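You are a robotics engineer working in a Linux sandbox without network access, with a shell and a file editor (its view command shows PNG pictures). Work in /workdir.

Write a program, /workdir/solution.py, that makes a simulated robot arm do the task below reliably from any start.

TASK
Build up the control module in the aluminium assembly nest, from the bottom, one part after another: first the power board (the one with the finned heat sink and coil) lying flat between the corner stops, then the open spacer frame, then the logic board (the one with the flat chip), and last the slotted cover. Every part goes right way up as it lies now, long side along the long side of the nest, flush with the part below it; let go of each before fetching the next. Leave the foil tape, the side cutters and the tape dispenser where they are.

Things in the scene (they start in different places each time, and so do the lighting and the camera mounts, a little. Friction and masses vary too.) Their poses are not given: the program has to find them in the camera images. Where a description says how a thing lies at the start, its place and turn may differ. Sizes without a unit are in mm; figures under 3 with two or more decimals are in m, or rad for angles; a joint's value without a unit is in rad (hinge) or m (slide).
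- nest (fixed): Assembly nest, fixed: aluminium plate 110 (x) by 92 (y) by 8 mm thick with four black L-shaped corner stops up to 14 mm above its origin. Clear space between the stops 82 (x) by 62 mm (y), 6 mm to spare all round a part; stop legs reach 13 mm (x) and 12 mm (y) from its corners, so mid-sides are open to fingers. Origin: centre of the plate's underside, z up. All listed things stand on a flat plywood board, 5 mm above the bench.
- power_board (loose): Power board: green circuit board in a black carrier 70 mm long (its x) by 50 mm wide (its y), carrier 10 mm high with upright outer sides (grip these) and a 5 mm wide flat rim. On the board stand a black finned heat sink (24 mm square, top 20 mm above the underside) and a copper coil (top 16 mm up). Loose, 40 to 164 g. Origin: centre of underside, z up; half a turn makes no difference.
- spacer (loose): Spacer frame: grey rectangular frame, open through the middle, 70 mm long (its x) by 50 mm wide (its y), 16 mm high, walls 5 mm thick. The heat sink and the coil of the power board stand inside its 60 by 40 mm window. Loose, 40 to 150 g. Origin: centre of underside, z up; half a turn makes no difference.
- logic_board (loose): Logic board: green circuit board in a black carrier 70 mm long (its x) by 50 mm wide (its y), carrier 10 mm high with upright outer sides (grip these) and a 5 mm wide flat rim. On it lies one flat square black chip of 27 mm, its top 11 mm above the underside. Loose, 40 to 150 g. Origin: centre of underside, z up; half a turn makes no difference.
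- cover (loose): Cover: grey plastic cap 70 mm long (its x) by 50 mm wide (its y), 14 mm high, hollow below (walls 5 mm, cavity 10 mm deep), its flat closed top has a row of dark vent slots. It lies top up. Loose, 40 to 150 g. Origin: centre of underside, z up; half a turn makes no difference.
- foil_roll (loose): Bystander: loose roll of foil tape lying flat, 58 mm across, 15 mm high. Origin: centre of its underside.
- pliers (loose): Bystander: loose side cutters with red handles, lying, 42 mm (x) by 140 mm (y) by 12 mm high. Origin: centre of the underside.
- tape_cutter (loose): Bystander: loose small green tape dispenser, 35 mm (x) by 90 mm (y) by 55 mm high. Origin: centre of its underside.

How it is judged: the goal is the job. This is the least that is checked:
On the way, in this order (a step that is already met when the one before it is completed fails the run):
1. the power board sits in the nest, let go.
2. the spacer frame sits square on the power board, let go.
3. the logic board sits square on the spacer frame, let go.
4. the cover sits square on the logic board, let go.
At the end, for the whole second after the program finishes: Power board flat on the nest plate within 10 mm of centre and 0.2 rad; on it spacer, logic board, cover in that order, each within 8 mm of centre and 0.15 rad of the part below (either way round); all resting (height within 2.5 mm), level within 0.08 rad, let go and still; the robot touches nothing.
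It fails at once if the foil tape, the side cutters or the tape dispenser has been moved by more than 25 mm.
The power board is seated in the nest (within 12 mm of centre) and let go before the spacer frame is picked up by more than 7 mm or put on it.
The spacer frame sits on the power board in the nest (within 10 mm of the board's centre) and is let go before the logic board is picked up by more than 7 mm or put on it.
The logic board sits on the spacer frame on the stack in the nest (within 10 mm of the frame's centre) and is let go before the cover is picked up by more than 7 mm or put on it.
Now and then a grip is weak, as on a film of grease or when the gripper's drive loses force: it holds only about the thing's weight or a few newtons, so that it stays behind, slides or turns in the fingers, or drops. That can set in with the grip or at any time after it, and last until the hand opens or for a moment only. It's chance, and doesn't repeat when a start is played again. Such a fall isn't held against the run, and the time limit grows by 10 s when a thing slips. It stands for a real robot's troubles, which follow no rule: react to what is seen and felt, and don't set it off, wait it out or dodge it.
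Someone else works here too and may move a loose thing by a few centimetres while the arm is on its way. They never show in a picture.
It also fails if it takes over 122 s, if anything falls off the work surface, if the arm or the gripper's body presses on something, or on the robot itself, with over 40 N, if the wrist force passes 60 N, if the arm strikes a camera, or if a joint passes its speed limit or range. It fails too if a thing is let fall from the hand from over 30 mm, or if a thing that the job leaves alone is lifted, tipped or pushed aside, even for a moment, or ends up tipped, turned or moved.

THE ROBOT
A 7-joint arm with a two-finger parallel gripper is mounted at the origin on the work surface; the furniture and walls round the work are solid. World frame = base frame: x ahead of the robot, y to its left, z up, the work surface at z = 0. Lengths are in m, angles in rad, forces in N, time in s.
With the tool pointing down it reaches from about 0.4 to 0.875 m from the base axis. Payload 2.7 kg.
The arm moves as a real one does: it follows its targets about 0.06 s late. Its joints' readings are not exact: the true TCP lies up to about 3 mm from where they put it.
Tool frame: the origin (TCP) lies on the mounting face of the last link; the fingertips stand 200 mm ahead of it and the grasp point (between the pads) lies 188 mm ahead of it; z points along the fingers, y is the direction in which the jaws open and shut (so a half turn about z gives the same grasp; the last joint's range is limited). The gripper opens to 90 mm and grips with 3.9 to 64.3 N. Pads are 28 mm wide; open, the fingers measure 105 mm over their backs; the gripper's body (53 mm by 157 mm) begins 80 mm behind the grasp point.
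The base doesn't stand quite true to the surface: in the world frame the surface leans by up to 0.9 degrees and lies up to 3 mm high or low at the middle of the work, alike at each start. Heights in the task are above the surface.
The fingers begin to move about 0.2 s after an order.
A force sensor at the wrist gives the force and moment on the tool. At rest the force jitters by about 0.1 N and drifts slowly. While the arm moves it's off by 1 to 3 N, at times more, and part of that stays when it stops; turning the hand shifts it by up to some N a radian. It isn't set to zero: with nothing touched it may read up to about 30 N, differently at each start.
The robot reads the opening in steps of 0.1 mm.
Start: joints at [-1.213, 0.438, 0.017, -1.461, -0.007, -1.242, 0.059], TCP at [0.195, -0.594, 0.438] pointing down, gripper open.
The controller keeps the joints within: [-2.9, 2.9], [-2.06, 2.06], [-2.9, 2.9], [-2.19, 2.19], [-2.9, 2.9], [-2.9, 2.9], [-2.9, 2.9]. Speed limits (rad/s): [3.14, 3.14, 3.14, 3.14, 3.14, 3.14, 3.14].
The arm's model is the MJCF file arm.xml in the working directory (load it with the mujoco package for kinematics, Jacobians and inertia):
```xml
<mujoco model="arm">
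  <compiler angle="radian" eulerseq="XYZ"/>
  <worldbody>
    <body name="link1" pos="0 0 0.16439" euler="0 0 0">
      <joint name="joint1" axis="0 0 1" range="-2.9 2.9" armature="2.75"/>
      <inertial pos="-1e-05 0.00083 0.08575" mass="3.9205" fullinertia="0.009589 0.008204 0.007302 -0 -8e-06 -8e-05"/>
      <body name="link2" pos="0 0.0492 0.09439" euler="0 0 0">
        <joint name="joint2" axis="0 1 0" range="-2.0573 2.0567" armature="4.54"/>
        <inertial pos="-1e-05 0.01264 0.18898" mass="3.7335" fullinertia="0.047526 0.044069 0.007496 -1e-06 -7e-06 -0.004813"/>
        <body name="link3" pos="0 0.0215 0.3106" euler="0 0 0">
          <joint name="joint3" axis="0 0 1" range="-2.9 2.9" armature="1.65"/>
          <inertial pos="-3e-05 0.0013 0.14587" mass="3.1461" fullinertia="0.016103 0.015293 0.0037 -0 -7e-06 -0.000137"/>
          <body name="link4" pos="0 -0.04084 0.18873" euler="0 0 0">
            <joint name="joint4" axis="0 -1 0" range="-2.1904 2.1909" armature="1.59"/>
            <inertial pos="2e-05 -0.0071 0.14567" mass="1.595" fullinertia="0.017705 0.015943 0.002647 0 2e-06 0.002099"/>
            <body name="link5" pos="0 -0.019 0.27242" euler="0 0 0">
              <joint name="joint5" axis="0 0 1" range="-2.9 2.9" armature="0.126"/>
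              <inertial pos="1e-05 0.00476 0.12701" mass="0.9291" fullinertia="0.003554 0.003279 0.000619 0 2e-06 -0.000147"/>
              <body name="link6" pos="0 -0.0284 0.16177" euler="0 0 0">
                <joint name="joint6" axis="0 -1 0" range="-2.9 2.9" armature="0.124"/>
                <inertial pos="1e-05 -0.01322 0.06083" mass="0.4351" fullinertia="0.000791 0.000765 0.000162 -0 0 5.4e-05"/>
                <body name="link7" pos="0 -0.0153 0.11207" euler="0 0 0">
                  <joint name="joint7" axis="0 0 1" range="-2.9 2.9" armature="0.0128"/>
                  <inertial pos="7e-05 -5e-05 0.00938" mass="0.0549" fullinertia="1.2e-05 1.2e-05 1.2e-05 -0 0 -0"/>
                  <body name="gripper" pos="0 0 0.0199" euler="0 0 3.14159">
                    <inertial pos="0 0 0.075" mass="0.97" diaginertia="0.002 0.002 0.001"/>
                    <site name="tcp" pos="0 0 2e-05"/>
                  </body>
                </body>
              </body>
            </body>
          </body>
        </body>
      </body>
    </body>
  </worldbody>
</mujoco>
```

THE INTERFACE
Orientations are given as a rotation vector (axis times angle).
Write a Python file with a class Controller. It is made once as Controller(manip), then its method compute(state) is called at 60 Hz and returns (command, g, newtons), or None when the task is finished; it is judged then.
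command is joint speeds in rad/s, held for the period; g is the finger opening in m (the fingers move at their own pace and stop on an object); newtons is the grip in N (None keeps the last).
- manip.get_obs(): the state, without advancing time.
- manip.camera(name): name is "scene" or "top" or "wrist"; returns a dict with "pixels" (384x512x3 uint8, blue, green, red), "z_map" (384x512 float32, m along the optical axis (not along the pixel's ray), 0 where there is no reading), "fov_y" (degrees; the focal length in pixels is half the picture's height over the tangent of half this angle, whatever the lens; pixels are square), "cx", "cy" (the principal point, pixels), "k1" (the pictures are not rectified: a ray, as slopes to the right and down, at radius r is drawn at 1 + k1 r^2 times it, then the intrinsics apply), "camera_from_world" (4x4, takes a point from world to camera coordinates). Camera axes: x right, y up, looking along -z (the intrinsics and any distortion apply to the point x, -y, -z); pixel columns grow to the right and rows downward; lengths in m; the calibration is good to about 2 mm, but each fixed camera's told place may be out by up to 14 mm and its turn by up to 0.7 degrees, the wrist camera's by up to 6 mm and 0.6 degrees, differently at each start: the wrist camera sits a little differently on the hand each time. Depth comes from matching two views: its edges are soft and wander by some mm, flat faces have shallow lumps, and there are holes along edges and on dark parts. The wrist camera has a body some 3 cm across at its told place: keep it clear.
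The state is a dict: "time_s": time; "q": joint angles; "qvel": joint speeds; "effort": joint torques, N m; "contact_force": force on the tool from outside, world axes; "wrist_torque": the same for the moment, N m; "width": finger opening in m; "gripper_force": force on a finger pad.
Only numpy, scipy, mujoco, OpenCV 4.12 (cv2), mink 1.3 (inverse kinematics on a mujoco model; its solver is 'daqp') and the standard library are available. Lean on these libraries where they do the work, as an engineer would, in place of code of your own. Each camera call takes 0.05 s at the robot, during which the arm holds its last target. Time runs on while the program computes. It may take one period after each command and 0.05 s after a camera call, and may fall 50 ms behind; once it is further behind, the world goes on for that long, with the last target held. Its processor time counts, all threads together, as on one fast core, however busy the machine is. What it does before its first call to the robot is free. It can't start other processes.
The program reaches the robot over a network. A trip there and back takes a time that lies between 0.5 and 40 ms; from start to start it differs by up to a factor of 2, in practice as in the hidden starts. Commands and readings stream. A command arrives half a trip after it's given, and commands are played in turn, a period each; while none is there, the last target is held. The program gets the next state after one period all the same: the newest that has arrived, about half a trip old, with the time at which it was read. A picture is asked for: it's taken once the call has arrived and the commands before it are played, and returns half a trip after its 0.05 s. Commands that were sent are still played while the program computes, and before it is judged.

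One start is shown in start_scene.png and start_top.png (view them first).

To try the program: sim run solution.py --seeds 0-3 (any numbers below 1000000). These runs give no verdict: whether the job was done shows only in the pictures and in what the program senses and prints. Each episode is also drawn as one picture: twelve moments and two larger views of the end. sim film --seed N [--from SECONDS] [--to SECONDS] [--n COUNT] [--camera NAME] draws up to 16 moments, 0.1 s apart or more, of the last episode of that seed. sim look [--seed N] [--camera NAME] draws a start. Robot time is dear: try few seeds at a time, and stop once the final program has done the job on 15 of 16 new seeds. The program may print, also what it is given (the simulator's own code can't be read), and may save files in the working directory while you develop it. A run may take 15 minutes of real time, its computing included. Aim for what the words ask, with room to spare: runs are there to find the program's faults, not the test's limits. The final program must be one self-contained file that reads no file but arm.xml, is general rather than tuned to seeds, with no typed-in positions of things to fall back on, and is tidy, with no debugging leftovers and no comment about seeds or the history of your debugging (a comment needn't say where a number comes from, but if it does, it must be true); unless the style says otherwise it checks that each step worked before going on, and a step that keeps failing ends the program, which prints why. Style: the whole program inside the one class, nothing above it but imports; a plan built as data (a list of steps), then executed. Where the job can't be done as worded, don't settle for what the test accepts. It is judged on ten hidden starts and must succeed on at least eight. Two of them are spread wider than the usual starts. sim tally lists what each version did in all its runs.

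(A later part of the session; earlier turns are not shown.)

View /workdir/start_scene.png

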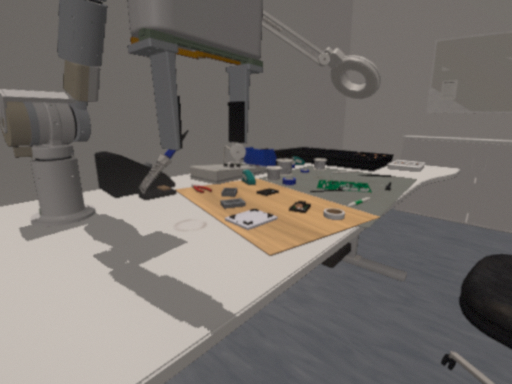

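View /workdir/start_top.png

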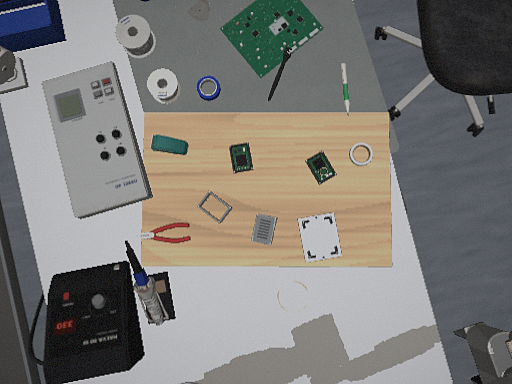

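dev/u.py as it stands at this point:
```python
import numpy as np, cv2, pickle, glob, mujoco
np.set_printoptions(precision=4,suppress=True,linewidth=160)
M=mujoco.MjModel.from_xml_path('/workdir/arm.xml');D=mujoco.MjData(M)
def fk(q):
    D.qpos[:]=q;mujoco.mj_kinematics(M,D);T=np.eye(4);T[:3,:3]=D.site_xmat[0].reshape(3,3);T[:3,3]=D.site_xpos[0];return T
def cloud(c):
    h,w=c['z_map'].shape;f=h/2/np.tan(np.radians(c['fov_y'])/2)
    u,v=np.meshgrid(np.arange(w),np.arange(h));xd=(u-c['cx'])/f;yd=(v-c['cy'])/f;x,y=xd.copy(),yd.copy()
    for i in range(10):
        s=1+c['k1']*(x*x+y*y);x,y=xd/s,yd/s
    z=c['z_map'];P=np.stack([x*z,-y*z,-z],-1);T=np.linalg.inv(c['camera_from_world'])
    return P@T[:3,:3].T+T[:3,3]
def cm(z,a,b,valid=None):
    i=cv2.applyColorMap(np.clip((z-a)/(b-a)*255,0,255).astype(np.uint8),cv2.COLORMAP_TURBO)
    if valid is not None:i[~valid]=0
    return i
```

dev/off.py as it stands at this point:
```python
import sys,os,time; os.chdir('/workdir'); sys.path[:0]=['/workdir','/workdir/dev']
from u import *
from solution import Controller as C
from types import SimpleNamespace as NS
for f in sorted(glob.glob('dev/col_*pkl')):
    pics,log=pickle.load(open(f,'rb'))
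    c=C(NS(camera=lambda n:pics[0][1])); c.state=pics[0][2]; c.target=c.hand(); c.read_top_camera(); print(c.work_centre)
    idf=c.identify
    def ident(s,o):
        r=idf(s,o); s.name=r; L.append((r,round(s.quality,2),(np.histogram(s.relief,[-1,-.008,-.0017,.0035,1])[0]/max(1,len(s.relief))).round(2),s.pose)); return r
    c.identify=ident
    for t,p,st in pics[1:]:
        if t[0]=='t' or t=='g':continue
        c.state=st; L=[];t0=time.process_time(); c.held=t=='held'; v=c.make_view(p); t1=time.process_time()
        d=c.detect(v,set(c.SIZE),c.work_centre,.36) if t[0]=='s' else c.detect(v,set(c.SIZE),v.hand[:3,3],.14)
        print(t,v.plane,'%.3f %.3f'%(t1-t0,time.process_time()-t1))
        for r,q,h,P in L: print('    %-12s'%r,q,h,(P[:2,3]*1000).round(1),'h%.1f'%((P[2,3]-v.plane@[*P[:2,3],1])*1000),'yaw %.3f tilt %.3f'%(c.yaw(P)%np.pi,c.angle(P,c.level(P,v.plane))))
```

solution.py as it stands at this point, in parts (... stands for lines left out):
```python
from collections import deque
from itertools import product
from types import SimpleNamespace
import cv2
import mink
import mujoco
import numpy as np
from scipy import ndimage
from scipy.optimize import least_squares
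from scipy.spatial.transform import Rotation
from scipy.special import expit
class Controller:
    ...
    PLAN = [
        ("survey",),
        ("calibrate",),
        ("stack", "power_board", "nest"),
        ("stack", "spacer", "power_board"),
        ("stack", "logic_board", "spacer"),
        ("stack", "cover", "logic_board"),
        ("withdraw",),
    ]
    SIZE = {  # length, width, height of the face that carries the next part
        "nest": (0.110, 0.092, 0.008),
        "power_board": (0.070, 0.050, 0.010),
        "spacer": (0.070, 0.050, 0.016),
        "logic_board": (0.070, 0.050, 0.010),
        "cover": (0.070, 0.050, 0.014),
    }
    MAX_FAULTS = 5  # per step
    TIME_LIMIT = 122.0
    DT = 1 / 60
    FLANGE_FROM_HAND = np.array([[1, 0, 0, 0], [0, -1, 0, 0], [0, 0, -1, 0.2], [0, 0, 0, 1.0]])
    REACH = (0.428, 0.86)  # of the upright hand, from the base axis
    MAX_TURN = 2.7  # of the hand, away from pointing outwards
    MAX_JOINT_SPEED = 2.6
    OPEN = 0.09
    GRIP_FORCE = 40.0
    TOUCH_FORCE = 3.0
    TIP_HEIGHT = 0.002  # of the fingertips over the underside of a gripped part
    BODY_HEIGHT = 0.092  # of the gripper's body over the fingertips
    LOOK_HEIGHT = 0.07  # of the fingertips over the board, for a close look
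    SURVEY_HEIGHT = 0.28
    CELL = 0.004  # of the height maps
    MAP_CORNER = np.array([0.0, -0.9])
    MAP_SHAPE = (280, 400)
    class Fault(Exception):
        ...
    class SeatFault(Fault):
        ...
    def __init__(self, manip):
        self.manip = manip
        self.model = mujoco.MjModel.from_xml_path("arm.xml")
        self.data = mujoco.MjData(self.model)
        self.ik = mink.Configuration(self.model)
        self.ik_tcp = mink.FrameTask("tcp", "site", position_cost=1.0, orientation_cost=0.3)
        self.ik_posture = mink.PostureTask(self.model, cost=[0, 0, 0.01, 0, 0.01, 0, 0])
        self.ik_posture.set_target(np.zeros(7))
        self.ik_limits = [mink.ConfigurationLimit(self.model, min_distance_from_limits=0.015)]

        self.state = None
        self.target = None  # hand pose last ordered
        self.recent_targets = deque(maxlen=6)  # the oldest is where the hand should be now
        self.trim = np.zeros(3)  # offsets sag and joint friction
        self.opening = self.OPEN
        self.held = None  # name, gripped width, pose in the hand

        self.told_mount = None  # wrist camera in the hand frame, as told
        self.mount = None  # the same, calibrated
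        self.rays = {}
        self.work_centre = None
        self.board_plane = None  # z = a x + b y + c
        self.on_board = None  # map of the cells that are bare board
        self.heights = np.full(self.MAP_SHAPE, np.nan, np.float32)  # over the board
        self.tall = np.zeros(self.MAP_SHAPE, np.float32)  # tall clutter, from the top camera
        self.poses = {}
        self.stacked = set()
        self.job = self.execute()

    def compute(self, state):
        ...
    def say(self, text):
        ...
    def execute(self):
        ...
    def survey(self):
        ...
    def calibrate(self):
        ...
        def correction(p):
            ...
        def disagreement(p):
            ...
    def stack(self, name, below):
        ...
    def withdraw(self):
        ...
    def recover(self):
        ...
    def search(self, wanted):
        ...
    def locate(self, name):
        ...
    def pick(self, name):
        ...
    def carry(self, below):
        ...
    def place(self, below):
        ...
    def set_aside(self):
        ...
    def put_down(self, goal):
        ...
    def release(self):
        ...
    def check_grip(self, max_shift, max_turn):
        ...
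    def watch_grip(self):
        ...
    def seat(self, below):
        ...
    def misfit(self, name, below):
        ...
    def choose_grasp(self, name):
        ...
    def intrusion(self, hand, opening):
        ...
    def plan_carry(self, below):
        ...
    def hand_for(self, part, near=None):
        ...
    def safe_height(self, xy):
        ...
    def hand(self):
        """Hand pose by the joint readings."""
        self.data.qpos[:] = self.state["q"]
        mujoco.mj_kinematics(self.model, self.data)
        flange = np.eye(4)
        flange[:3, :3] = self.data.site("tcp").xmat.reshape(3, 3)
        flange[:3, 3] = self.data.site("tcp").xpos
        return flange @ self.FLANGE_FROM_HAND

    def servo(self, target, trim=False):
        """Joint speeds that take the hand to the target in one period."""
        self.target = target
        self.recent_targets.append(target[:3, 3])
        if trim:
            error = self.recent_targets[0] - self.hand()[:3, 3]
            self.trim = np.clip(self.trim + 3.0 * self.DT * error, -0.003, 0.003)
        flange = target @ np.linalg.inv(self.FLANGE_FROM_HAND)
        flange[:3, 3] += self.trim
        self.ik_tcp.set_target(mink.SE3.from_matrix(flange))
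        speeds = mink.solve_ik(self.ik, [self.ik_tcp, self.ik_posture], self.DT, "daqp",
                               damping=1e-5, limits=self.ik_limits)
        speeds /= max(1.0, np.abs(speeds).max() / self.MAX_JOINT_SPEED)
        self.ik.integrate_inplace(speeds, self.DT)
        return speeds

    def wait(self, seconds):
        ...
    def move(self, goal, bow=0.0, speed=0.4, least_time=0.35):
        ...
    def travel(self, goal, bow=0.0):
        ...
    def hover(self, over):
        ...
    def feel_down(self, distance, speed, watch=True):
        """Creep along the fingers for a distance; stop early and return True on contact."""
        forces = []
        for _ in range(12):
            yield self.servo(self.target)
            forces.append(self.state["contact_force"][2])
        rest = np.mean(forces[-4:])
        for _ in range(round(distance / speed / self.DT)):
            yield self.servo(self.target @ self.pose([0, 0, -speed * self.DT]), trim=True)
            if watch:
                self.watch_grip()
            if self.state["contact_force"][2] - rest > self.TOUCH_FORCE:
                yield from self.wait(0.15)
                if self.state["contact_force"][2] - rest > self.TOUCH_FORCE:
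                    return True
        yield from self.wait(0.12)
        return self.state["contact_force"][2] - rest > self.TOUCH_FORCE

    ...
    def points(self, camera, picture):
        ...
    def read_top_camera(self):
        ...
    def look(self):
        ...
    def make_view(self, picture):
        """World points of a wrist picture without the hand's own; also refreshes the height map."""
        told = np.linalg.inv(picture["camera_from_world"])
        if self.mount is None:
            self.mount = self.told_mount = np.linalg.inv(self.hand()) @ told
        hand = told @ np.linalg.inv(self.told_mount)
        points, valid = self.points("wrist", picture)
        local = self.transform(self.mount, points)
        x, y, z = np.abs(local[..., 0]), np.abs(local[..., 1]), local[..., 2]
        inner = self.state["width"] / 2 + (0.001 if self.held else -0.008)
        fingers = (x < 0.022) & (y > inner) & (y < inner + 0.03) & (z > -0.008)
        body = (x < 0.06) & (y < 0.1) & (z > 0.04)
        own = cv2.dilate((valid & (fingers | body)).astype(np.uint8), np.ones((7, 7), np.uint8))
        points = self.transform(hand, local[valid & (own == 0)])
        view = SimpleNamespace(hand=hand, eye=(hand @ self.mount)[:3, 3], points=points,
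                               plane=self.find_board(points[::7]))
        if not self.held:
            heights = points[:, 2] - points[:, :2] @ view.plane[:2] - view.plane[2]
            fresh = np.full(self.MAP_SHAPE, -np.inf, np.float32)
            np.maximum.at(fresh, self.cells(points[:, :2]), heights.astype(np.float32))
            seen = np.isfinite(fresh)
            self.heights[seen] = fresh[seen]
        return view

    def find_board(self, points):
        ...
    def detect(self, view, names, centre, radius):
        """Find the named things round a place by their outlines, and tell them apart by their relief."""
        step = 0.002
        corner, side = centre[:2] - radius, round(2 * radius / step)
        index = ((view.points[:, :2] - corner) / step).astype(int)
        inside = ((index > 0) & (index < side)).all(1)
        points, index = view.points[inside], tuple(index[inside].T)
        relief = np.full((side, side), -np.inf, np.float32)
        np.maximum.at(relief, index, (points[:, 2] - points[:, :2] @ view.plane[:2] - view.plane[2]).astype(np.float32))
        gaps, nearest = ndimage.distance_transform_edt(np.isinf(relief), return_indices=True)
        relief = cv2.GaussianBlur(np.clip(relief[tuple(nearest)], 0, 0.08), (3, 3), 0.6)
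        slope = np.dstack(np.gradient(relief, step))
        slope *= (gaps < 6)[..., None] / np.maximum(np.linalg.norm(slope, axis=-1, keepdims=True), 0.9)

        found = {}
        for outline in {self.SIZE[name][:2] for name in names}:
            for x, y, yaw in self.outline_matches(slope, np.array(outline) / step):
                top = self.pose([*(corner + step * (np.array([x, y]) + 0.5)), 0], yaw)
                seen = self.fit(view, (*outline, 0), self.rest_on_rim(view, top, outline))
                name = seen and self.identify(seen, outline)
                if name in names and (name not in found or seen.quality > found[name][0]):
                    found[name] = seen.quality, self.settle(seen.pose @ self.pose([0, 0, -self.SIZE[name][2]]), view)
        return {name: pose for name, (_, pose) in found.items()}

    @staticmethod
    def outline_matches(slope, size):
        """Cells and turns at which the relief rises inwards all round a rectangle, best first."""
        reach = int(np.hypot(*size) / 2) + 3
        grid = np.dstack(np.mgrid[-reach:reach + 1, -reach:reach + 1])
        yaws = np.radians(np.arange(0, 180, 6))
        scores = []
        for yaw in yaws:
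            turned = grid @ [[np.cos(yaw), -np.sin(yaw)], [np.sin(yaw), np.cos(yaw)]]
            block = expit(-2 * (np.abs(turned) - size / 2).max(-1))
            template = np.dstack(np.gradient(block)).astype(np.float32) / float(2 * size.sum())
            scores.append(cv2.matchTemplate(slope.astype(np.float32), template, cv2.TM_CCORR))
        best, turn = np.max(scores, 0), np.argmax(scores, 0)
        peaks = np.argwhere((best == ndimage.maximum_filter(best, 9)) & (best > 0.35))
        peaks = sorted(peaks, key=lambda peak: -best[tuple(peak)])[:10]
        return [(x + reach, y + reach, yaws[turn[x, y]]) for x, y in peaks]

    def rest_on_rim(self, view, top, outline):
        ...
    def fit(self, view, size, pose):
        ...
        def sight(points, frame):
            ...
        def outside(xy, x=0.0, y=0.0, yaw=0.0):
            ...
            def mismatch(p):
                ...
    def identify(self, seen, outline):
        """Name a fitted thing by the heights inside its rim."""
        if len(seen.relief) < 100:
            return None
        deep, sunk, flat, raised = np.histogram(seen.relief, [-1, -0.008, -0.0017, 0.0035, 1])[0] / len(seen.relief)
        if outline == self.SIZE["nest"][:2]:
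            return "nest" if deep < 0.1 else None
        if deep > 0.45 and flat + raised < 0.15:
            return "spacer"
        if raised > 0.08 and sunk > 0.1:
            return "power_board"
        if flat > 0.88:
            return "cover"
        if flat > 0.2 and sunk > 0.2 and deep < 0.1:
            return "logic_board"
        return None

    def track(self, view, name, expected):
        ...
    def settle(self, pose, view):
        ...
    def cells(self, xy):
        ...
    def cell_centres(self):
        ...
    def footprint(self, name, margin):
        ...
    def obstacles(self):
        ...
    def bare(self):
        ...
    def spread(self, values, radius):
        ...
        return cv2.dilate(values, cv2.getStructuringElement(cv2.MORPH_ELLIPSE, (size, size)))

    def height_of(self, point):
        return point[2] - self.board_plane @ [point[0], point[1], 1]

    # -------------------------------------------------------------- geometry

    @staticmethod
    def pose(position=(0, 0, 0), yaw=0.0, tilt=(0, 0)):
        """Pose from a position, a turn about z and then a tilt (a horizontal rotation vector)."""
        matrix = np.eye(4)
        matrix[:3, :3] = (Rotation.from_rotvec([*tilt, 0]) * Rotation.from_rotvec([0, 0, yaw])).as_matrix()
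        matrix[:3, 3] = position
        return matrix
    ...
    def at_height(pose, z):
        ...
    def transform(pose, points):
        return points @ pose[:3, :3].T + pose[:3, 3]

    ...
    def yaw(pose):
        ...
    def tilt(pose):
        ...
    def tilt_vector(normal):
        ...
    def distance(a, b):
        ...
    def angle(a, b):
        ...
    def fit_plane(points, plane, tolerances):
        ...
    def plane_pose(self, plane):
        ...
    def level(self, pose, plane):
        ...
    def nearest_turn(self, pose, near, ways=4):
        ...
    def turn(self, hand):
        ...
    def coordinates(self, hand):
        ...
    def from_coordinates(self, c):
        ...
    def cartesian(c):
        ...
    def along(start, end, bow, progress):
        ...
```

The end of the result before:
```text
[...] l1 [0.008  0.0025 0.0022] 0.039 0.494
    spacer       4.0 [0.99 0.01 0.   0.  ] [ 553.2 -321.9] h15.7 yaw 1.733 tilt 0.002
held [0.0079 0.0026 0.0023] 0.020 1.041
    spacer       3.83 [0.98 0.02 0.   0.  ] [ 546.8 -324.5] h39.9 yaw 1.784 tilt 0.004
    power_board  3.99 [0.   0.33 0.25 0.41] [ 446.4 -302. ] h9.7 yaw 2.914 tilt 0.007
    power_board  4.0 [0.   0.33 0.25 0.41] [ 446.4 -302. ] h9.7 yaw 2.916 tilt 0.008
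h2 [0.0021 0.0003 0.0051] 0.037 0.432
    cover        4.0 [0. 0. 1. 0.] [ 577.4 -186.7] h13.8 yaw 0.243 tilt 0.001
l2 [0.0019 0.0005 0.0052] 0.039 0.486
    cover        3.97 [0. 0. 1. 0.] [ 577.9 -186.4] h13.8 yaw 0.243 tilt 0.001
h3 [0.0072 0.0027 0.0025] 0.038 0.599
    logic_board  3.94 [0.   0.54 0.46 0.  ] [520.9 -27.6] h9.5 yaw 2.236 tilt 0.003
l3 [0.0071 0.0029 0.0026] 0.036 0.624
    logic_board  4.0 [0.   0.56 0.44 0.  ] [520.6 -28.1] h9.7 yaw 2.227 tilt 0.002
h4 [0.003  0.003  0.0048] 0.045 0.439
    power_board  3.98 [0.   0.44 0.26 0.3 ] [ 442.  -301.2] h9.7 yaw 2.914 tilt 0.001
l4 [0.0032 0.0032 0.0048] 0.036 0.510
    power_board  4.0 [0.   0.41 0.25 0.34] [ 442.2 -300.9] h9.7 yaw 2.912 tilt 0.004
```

```bash
cd /workdir; python - <<'E'
s=open('solution.py').read()
a=s.index("        found = {}\n        for outline in"); b=s.index("    @staticmethod\n    def outline_matches")
s=s[:a]+'''        found = {}
        for outline in {self.SIZE[name][:2] for name in names}:
            fits = []
            for x, y, yaw in self.outline_matches(slope, np.array(outline) / step):
                top = self.pose([*(corner + step * (np.array([x, y]) + 0.5)), 0], yaw)
                fits.append(self.fit(view, (*outline, 0), self.rest_on_rim(view, top, outline)))
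            taken = []
            for seen in sorted(filter(None, fits), key=lambda seen: -seen.quality):
                name = self.identify(seen, outline)
                if name is None or any(self.distance(seen.pose, other) < 0.04 for other in taken):
                    continue
                pose = seen.pose @ self.pose([0, 0, -self.SIZE[name][2]])
                if pose[2, 3] > view.plane @ [*pose[:2, 3], 1] - 0.004:
                    taken.append(pose)
                    if name in names:
                        found.setdefault(name, self.settle(pose, view))
        return found

'''+s[b:]
s=s.replace('''        if raised > 0.08 and sunk > 0.1:
            return "power_board"
        if flat > 0.88:
            return "cover"
        if flat > 0.2 and sunk > 0.2 and deep < 0.1:
''','''        if 0.12 < raised < 0.8:
            return "power_board"
        if flat > 0.88 and sunk < 0.08:
            return "cover"
        if flat > 0.15 and sunk > 0.1 and deep < 0.1:
''')
s=s.replace('''        self.manip = manip
''','''        self.manip = manip
        cv2.setNumThreads(1)
''')
s=s.replace('''        return points @ pose[:3, :3].T + pose[:3, 3]''','''        return cv2.transform(points.reshape(-1, 1, 3), pose[:3]).reshape(points.shape) if points.size else points''')
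s=s.replace('''        for yaw in yaws:
            turned''','''        for yaw in yaws:
            turned''')
open('solution.py','w').write(s)
E
python dev/off.py | grep -v '^  ' | head -8; OMP_NUM_THREADS=1 OPENBLAS_NUM_THREADS=1 python -m cProfile -s tottime dev/off.py | grep -v '^    [a-zN]' | tail -n +25 | head -32
```

```text
[ 0.5744 -0.1673]
survey [0.0033 0.0072 0.0039] 0.040 0.839
survey2 [0.0032 0.0071 0.0044] 0.012 0.878
h0 [0.0077 0.0077 0.0025] 0.013 0.456
n2 [-0.0016 -0.0072  0.0052] 0.012 0.446
l0 [0.0075 0.0078 0.0029] 0.013 0.505
h1 [0.0099 0.0063 0.0005] 0.012 0.141
l1 [0.0098 0.0064 0.0008] 0.011 0.145
h2 [0.0021 0.0003 0.0051] 0.013 0.157
l2 [0.0019 0.0005 0.0052] 0.013 0.163
h3 [0.0072 0.0027 0.0025] 0.012 0.259
l3 [0.0071 0.0029 0.0026] 0.013 0.221
h4 [0.003  0.003  0.0048] 0.012 0.163
l4 [0.0032 0.0032 0.0048] 0.013 0.171
         3159017 function calls (3136169 primitive calls) in 12.495 seconds

   Ordered by: internal time

   ncalls  tottime  percall  cumtime  percall filename:lineno(function)
     1680    3.948    0.002    3.948    0.002 {matchTemplate}
    44911    1.474    0.000    1.474    0.000 {method 'reduce' of 'numpy.ufunc' objects}
    48436    0.899    0.000    0.899    0.000 solution.py:703(outside)
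        1    0.551    0.551    0.551    0.551 solution.py:463(hand)
    23036    0.511    0.000    1.540    0.000 solution.py:721(mismatch)
      146    0.388    0.003    4.751    0.033 solution.py:692(fit)
     1160    0.349    0.000    0.444    0.000 solution.py:697(sight)
     4165    0.329    0.000    0.432    0.000 _decomp_svd.py:16(svd)
      146    0.310    0.002    1.235    0.008 solution.py:679(rest_on_rim)
    23674    0.186    0.000    0.254    0.000 _index_tricks_impl.py:344(__getitem__)
       56    0.148    0.003    4.622    0.083 solution.py:662(outline_matches)
       60    0.126    0.002    0.126    0.002 {method 'at' of 'numpy.ufunc' objects}
       28    0.119    0.004   10.914    0.390 solution.py:630(detect)
     4571    0.105    0.000    1.521    0.000 _numdiff.py:663(_dense_difference)
      434    0.104    0.000    2.909    0.007 trf.py:415(trf_no_bounds)
    24433    0.099    0.000    0.442    0.000 _linalg.py:2623(norm)
      344    0.096    0.000    0.096    0.000 {method 'argmax' of 'numpy.ndarray' objects}
     1540    0.080    0.000    0.100    0.000 _linalg.py:2442(lstsq)
     26/0    0.079    0.003    0.000          solution.py:588(make_view)
     1508    0.071    0.000    0.082    0.000 solution.py:805(pose)
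    48464    0.066    0.000    0.066    0.000 {method 'astype' of 'numpy.ndarray' objects}
```

```bash
cd /workdir; cat > dev/wrap.py <<'E'

import pickle, time
Base = Controller
class Controller(Base):
    def __init__(s, m):
        super().__init__(m); s.pics=[]; s.log=[]; s.tag='%d'%(time.time()*100%1e7)
    def make_view(s, p):
        v=super().make_view(p); s.pics.append(dict(p=p,st=s.state,mount=s.mount,told=s.told_mount,held=s.held and dict(vars(s.held)),poses=dict(s.poses))); return v
    def misfit(s,n,b):
        seat=s.seat(b); e=np.linalg.inv(seat)@s.nearest_turn(s.poses[n],seat,2)
        if s.distance(seat,s.poses[n])<.03: s.say('  fit %s %s yaw %.3f'%(n,(e[:3,3]*1000).round(1),s.yaw(e)))
        return super().misfit(n,b)
    def check_grip(s,*a):
        v=yield from super().check_grip(*a); P=s.held.pose
        s.say('  hand %s yaw %.3f tilt %.3f w %.1f F %.0f'%((P[:3,3]*1000).round(1),s.yaw(P),s.tilt(P),s.state['width']*1000,s.state['gripper_force'])); return v
    def put_down(s,g):
        yield from super().put_down(g); s.say('  down %s trim %s'%(((s.hand()-g)[:3,3]*1000).round(1),(s.trim*1000).round(1)))
    def calibrate(s):
        yield from super().calibrate(); d=s.mount@np.linalg.inv(s.told_mount); s.say('  cal %s %.4f tag %s'%(((s.mount-s.told_mount)[:3,3]*1000).round(1),s.tilt(d),s.tag))
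    def compute(s,st):
        try: r=super().compute(st)
        except Exception:
            import traceback; print(traceback.format_exc()); r=None
        s.log.append((st,s.target,s.opening))
        if r is None: pickle.dump(dict(pics=s.pics,log=s.log,heights=s.heights,tall=s.tall,on_board=s.on_board,plane=s.board_plane,wc=s.work_centre),open('dev/run_%s.pkl'%s.tag,'wb'))
        return r
E
sed -i 's/        self.ik = mink.Configuration(self.model)/        self.tcp = self.data.site("tcp")\n&/; s/self.data.site("tcp").xmat/self.tcp.xmat/; s/self.data.site("tcp").xpos/self.tcp.xpos/' solution.py
cat solution.py dev/wrap.py > dev/dbg.py; time sim run dev/dbg.py --seeds 0
```

```text
seed 0: ran (48.55 s, 1.35 s of it while the program computed)
  peaks (forces smoothed over 0.04 s; joint_speed as a share of its limit): {'wrist_N': 17.3, 'joint_speed': 0.69}
  printed:
    [  2.3 s] survey: done
    [  9.3 s]   cal [ 3.1  4.4 -0.6] 0.0096 tag 2141933
    [  9.3 s] calibrate: done
    [ 14.4 s]   hand [ 0.7 -0.  -1.9] yaw -0.003 tilt 0.000 w 49.7 F 40
    [ 15.8 s]   hand [ 1.  -0.2 -1.9] yaw 0.005 tilt 0.000 w 49.7 F 40
    [ 16.6 s]   hand [ 0.8 -0.1 -1.9] yaw -0.006 tilt 0.000 w 49.7 F 40
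    [ 18.2 s]   down [-0.1 -0.9  0.3] trim [-1.2  0.9 -1.5]
    [ 19.2 s]   fit power_board [ 0.   1.1 -0.2] yaw 0.017
    [ 19.2 s] stack power_board: done
    [ 23.6 s]   hand [ 1.2 -0.1 -1.9] yaw -0.005 tilt 0.000 w 49.8 F 40
    [ 24.9 s]   hand [ 1.3 -0.2 -1.9] yaw -0.001 tilt 0.000 w 49.8 F 40
    [ 26.1 s]   hand [ 1.2 -0.1 -1.9] yaw 0.004 tilt 0.000 w 49.8 F 40
    [ 27.6 s]   down [ 1.  -0.2  0.5] trim [-1.   0.4 -0.8]
    [ 28.6 s]   fit spacer [-0.7 -0.1  0. ] yaw 0.001
    [ 28.6 s] stack spacer: done
    [ 33.0 s]   hand [ 0.6 -0.  -1.9] yaw -0.005 tilt 0.000 w 49.7 F 40
    [ 34.1 s]   hand [ 0.8 -0.3 -1.9] yaw 0.001 tilt 0.000 w 49.7 F 40
    [ 35.0 s]   hand [ 0.9  0.2 -1.9] yaw -0.001 tilt 0.000 w 49.7 F 40
    [ 36.4 s]   down [-0.1  0.1  0.4] trim [-0.6  1.2 -0.9]
    [ 37.3 s]   fit logic_board [0.4 0.5 0.2] yaw -0.002
    [ 37.3 s] stack logic_board: done
    [ 41.7 s]   hand [ 0.3  0.  -1.8] yaw -0.013 tilt 0.000 w 49.8 F 40
    [ 43.4 s]   hand [ 0.5 -0.1 -1.7] yaw -0.012 tilt 0.000 w 49.8 F 40
    [ 44.3 s]   hand [ 0.6 -0.2 -1.7] yaw -0.012 tilt 0.000 w 49.8 F 40
    [ 45.7 s]   down [0.4 0.5 0.4] trim [-0.8  0.2 -0.7]
    [ 46.5 s]   fit cover [ 0.4 -0.6  0.1] yaw 0.010
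    [ 46.5 s] stack cover: done
    [ 47.1 s] withdraw: done
seed 0 drawn, picture: /workdir/pics/film_5_0.png
1 run

real	0m39.717s
user	0m0.025s
sys	0m0.009s
```

View /workdir/pics/film_5_0.png

```bash
cd /workdir; cat > dev/sheet.py <<'E'
import sys; sys.path.insert(0,'/workdir/dev')
from u import *
d=pickle.load(open('/workdir/dev/run_%s.pkl'%sys.argv[1],'rb'));a,b=map(float,sys.argv[2:4]);ims=[]
for p in d['pics']:
    t=p['st']['time_s']
    if a<=t<=b:
        c=p['p'];i=(255*(c['pixels']/255)**.75).astype(np.uint8)[70:320,110:410].copy();cv2.putText(i,'%.1f'%t,(5,20),0,.7,(0,0,255),2);ims.append(i)
n=6;ims+=[ims[0]*0]*(-len(ims)%n)
cv2.imwrite('/tmp/m.png',np.vstack([np.hstack(ims[i:i+n]) for i in range(0,len(ims),n)]))
h=np.fmax(d['heights'],d['tall']);cv2.imwrite('/tmp/n.png',cv2.resize(np.hstack([cm(np.nan_to_num(d['heights']),-.01,.04,np.isfinite(d['heights'])),cm(d['on_board']*.05+d['tall'],0,.2)])[::-1,::-1],None,fx=2,fy=2,interpolation=0))
E
python dev/sheet.py 2141933 0 200
```

View /tmp/m.png

View /tmp/n.png

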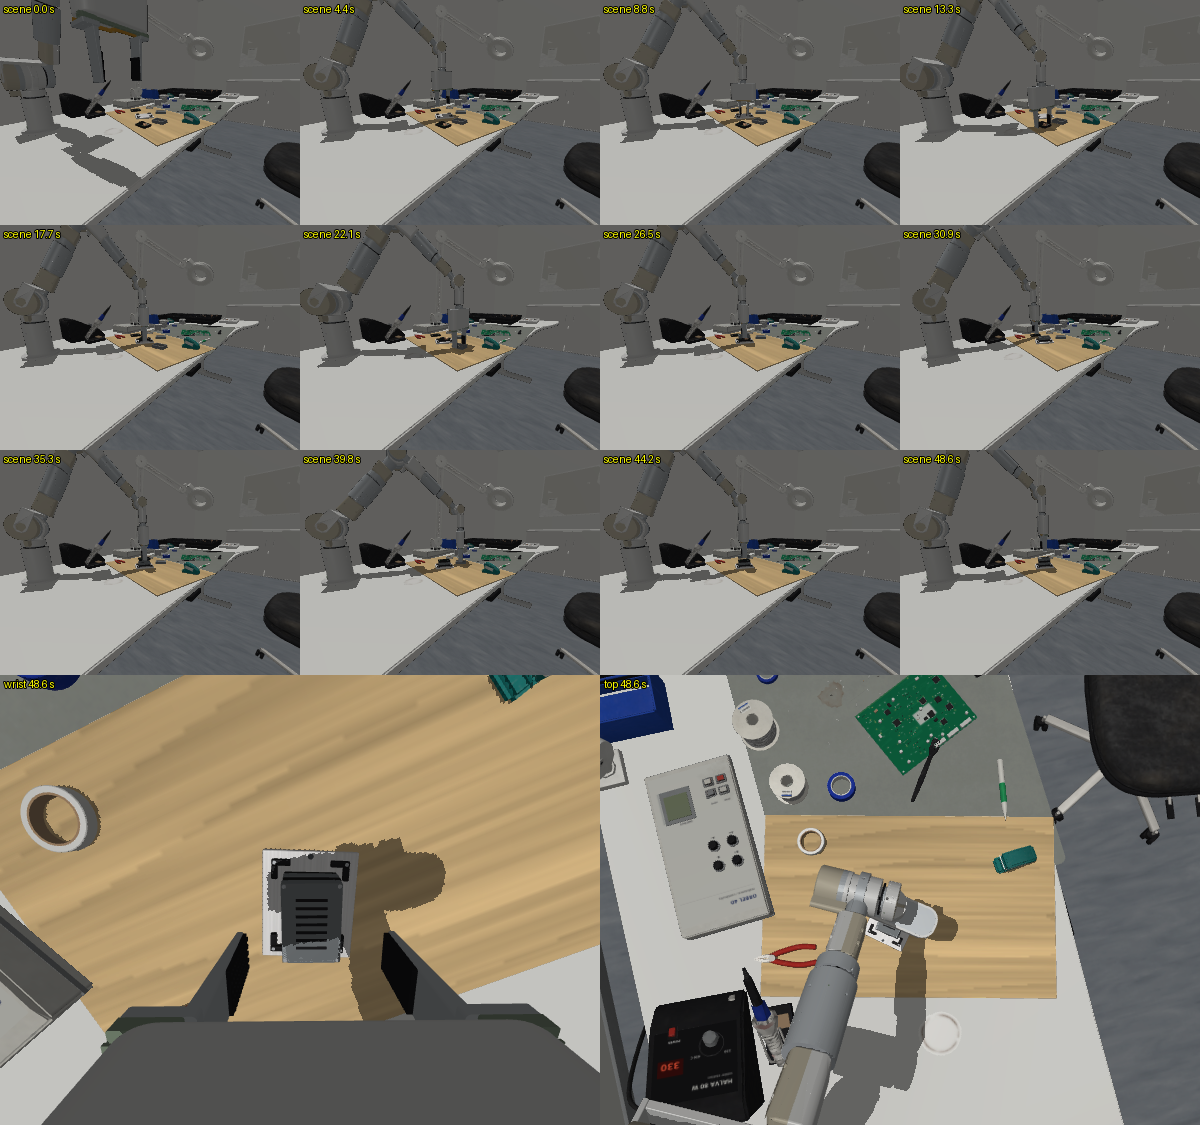

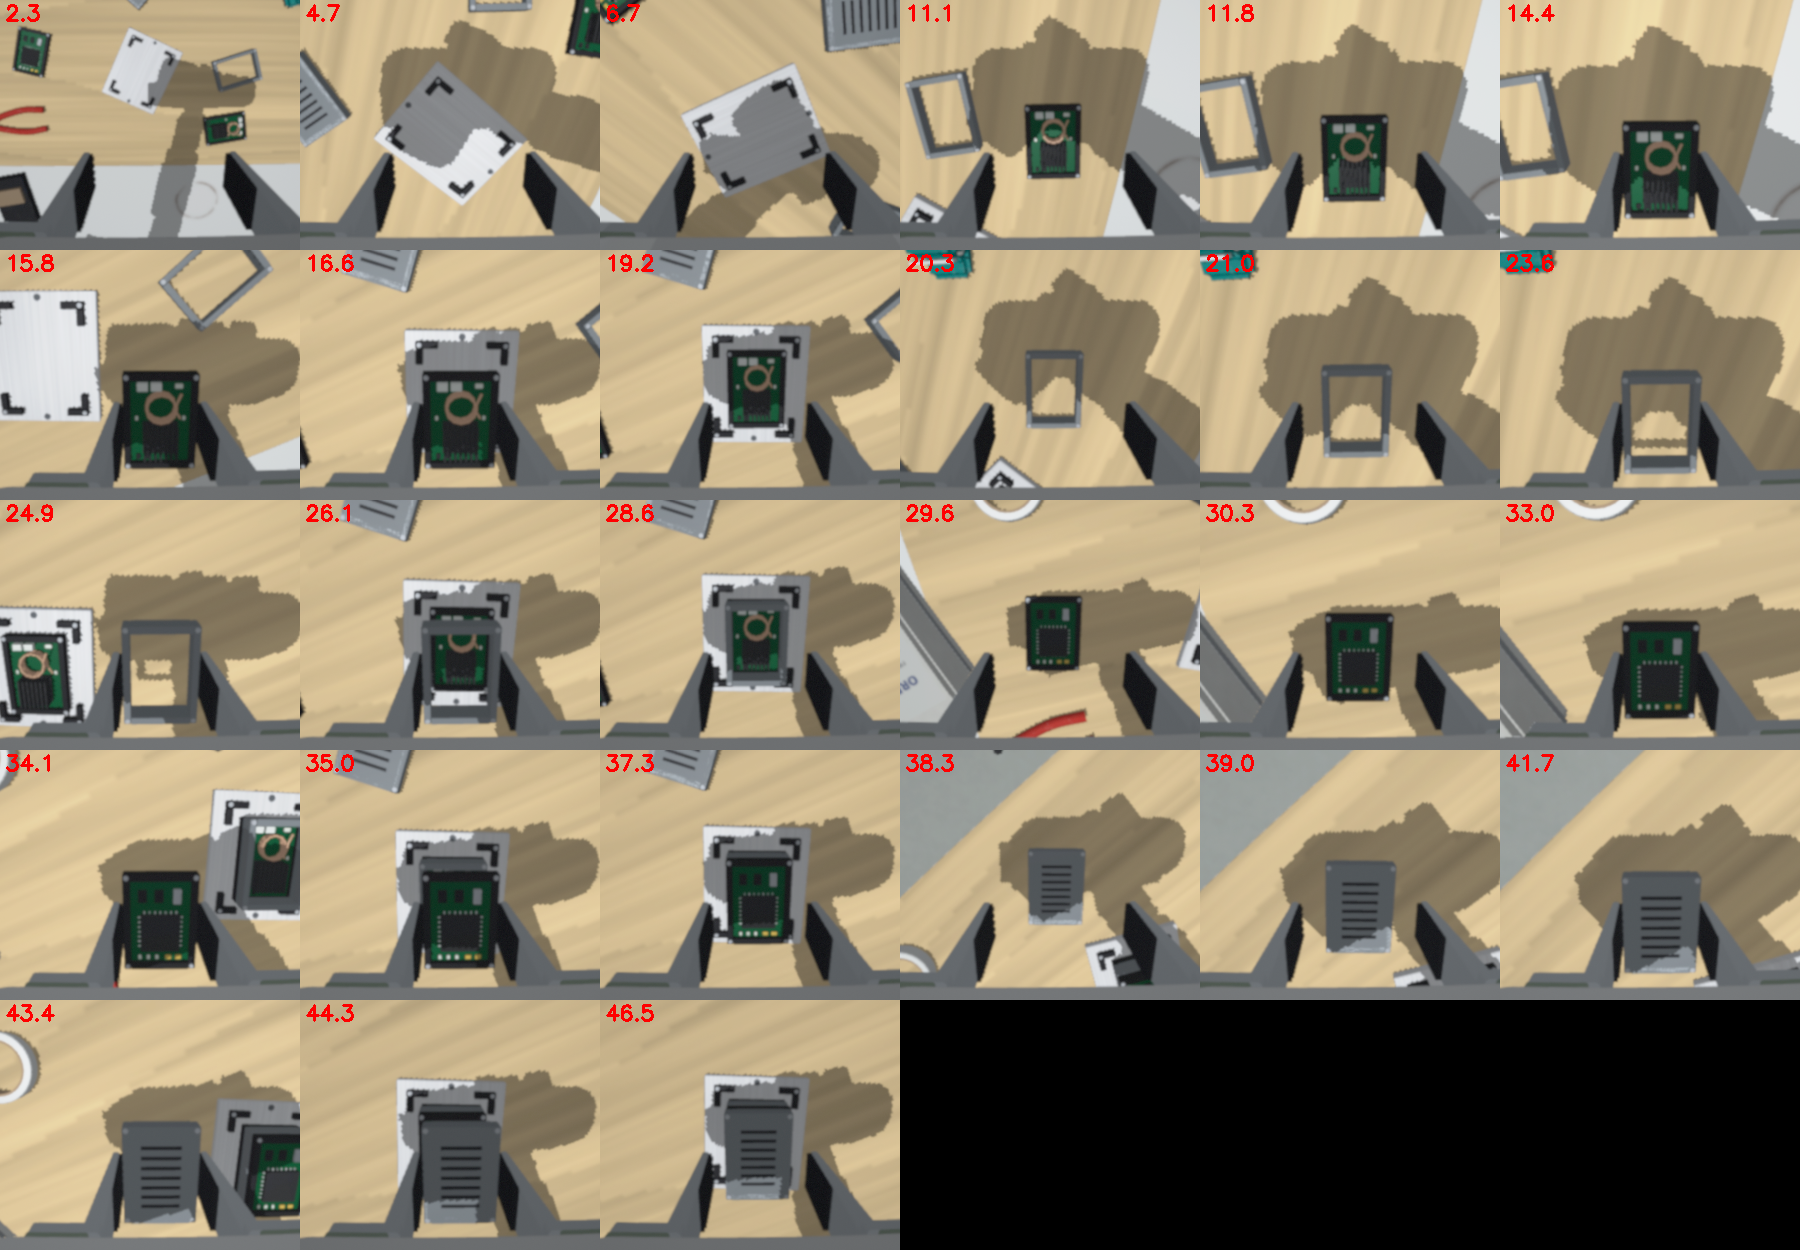

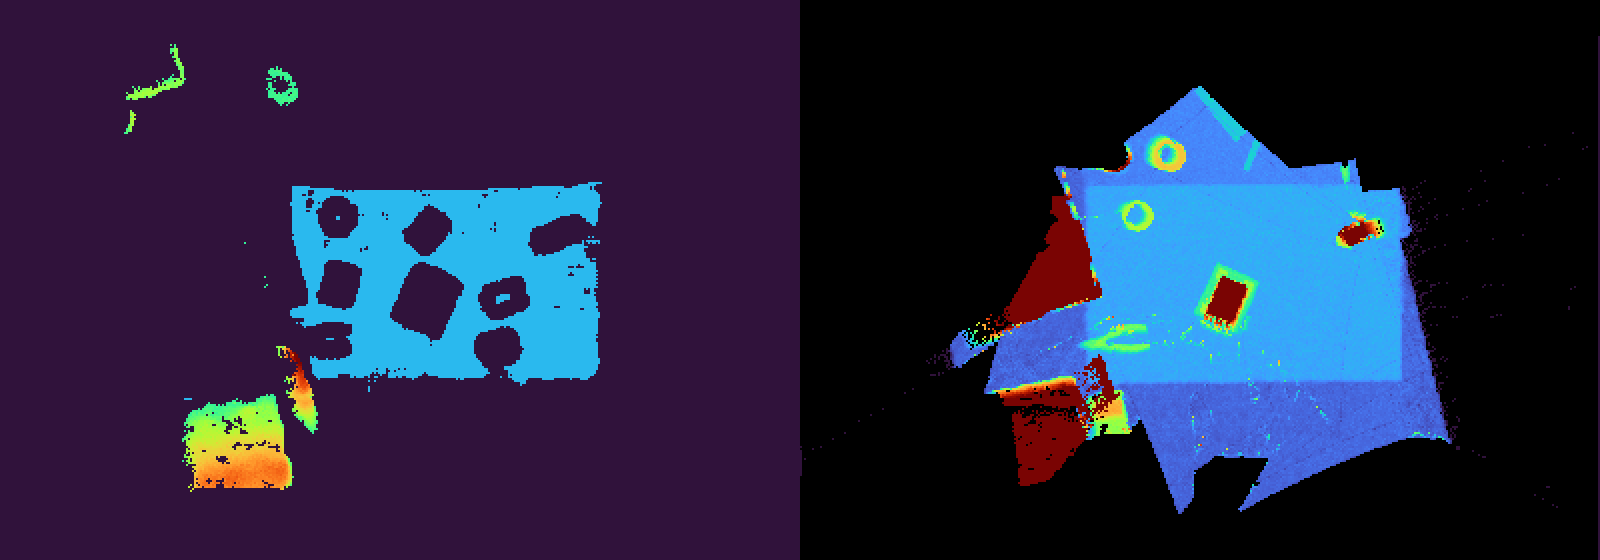

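```bash
cd /workdir; python - <<'E'
s=open('solution.py').read()
s=s.replace('''        own = cv2.dilate((valid & (fingers | body)).astype(np.uint8), np.ones((7, 7), np.uint8))
''','''        fringe = np.ones((7, 7) if self.held else (13, 13), np.uint8)
        own = cv2.dilate((valid & (fingers | body)).astype(np.uint8), fringe)
''')
s=s.replace('''        forces = []
        for _ in range(12):
            yield self.servo(self.target)
            forces''','''        forces = []
        for period in range(18):
            yield self.servo(self.target, trim=period > 6)
            forces''')
s=s.replace("self.trim + 3.0 * self.DT","self.trim + 4.0 * self.DT")
open('solution.py','w').write(s)
E
cat solution.py dev/wrap.py > dev/dbg.py; time sim run dev/dbg.py --seeds 1-5 | grep -v 'hand \['
```

```text
seed 1: ran (59.0 s, 1.63 s of it while the program computed)
  peaks (forces smoothed over 0.04 s; joint_speed as a share of its limit): {'wrist_N': 15.47, 'joint_speed': 0.7}
  printed:
    [  2.1 s] survey: done
    [  9.4 s]   cal [ 1.5 -2.1 -1.1] 0.0044 tag 2148183
    [  9.4 s] calibrate: done
    [ 13.6 s] stack power_board: it slipped out of the fingers
    [ 17.9 s] stack power_board: it slipped out of the fingers
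    [ 25.9 s]   down [-0.6 -0.8 -0.2] trim [-0.3  0.6 -0.4]
    [ 26.9 s]   fit power_board [-0.7 -0.8 -0.4] yaw 0.005
    [ 26.9 s] stack power_board: done
    [ 36.6 s]   down [ 0.1 -0.7  0.3] trim [-1.1 -0.1 -0.6]
    [ 37.6 s]   fit spacer [-0.4 -0.8 -0.1] yaw 0.013
    [ 37.6 s] stack spacer: done
    [ 47.2 s]   down [0.  0.4 0.3] trim [-0.8  0.2 -0.5]
    [ 48.1 s]   fit logic_board [ 0.1 -0.   0.1] yaw -0.010
    [ 48.1 s] stack logic_board: done
    [ 56.1 s]   down [ 0.  -0.2  0.3] trim [-0.9  0.6 -0.7]
    [ 57.0 s]   fit cover [ 0.1 -0.1  0.2] yaw 0.016
    [ 57.0 s] stack cover: done
    [ 57.6 s] withdraw: done
seed 2: ran (53.46 s, 1.59 s of it while the program computed)
  peaks (forces smoothed over 0.04 s; joint_speed as a share of its limit): {'wrist_N': 14.98, 'joint_speed': 0.69}; upsets: ['power_board was moved 19 mm at 9.6 s']
  printed:
    [  2.2 s] survey: done
    [  9.3 s]   cal [4.3 1.5 0.3] 0.0041 tag 2148181
    [  9.3 s] calibrate: done
    [ 19.1 s]   down [-0.2  0.1 -0.4] trim [-0.9 -0.4 -0.5]
    [ 20.1 s]   fit power_board [ 0.6  0.3 -0.2] yaw 0.002
    [ 20.1 s] stack power_board: done
    [ 30.0 s]   down [ 0.   0.3 -0. ] trim [-0.9 -0.3 -0.6]
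    [ 31.0 s]   fit spacer [ 0.1 -0.5 -0.2] yaw -0.005
    [ 31.0 s] stack spacer: done
    [ 40.8 s]   down [-0.1 -1.   0.2] trim [-0.5  1.  -0.5]
    [ 41.8 s]   fit logic_board [-0.4  1.1  0.1] yaw -0.006
    [ 41.8 s] stack logic_board: done
    [ 50.6 s]   down [ 0.2 -0.8  0.1] trim [-0.8  0.2 -0.6]
    [ 51.5 s]   fit cover [-0.5  0.6  0. ] yaw -0.010
    [ 51.5 s] stack cover: done
    [ 52.0 s] withdraw: done
seed 3: ran (53.83 s, 1.52 s of it while the program computed)
  peaks (forces smoothed over 0.04 s; joint_speed as a share of its limit): {'wrist_N': 9.73, 'joint_speed': 0.69}; upsets: ['power_board was moved 25 mm at 1.2 s']
  printed:
    [  2.1 s] survey: done
    [  9.8 s]   cal [-0.7  2.1 -2. ] 0.0064 tag 2148190
    [  9.8 s] calibrate: done
    [ 18.3 s]   down [ 1.5 -0.2 -0. ] trim [-2.1 -0.3 -1.7]
    [ 19.3 s]   fit power_board [ 1.1 -0.7 -0.3] yaw 0.020
    [ 19.3 s] stack power_board: done
    [ 29.5 s]   down [ 0.9 -0.6  0.3] trim [-0.1 -1.2 -0.8]
    [ 30.5 s]   fit spacer [ 1.2 -1.3 -0.1] yaw 0.003
    [ 30.5 s] stack spacer: done
    [ 41.7 s]   down [ 0.4 -0.2  0.3] trim [-1.4  0.4 -1.4]
    [ 42.6 s]   fit logic_board [ 0.2 -0.3  0.1] yaw 0.011
    [ 42.6 s] stack logic_board: done
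    [ 51.0 s]   down [0.1 0.1 0.2] trim [-0.7  0.6 -0.8]
    [ 51.9 s]   fit cover [0.3 0.1 0.2] yaw -0.013
    [ 51.9 s] stack cover: done
    [ 52.5 s] withdraw: done
seed 4: ran (50.95 s, 1.22 s of it while the program computed)
  peaks (forces smoothed over 0.04 s; joint_speed as a share of its limit): {'wrist_N': 14.69, 'joint_speed': 0.7}
  printed:
    [  2.2 s] survey: done
    [  8.9 s]   cal [-2.3  1.7  3.5] 0.0047 tag 2148185
    [  8.9 s] calibrate: done
    [ 17.6 s]   down [-0.3 -1.9 -0.4] trim [-0.8 -0.3 -0.4]
    [ 18.6 s]   fit power_board [-0.6  2.  -0.4] yaw 0.019
    [ 18.6 s] stack power_board: done
    [ 28.2 s]   down [ 1.5  0.  -0. ] trim [1.  1.5 0. ]
    [ 29.1 s]   fit spacer [-1.7 -0.4 -0.1] yaw -0.001
    [ 29.1 s] stack spacer: done
    [ 37.5 s]   down [ 0.4 -0.2  0. ] trim [-0.8  0.4 -0.5]
    [ 38.5 s]   fit logic_board [-0.8  0.1 -0. ] yaw -0.000
    [ 38.5 s] stack logic_board: done
    [ 48.1 s]   down [ 0.1 -0.1  0.1] trim [-0.9  0.3 -0.6]
    [ 49.0 s]   fit cover [-0.3 -0.2  0.1] yaw -0.000
    [ 49.0 s] stack cover: done
    [ 49.6 s] withdraw: done
seed 5: ran (51.77 s, 1.57 s of it while the program computed)
  peaks (forces smoothed over 0.04 s; joint_speed as a share of its limit): {'wrist_N': 11.58, 'joint_speed': 0.7}
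  printed:
    [  2.2 s] survey: done
    [  9.2 s]   cal [-4.7  2.5  1.1] 0.0006 tag 2152375
    [  9.2 s] calibrate: done
    [ 18.8 s]   down [ 1.4 -0.1 -0.5] trim [ 0.5 -0.2 -0.2]
    [ 19.9 s]   fit power_board [-1.4  0.1 -0.5] yaw 0.006
    [ 19.9 s] stack power_board: done
    [ 29.2 s]   down [ 1.5 -1.6 -0.1] trim [-2.1 -0.9 -2. ]
    [ 30.2 s]   fit spacer [-2.   1.3 -0.2] yaw 0.011
    [ 30.2 s] stack spacer: done
    [ 38.5 s]   down [ 0.2 -0.1  0.1] trim [-0.6  0.4 -0.8]
    [ 39.4 s]   fit logic_board [-0.6  0.1  0.1] yaw -0.010
    [ 39.4 s] stack logic_board: done
    [ 48.9 s]   down [0.3 0.2 0.1] trim [-0.6  0.8 -1. ]
    [ 49.8 s]   fit cover [-0.5 -0.4  0.1] yaw 0.011
    [ 49.8 s] stack cover: done
    [ 50.4 s] withdraw: done
seed 1 drawn, picture: /workdir/pics/film_10_1.png
seed 2 drawn, picture: /workdir/pics/film_10_2.png
seed 3 drawn, picture: /workdir/pics/film_10_3.png
seed 4 drawn, picture: /workdir/pics/film_10_4.png
seed 5 drawn, picture: /workdir/pics/film_10_5.png
5 run

real	1m29.659s
user	0m0.025s
sys	0m0.004s
```

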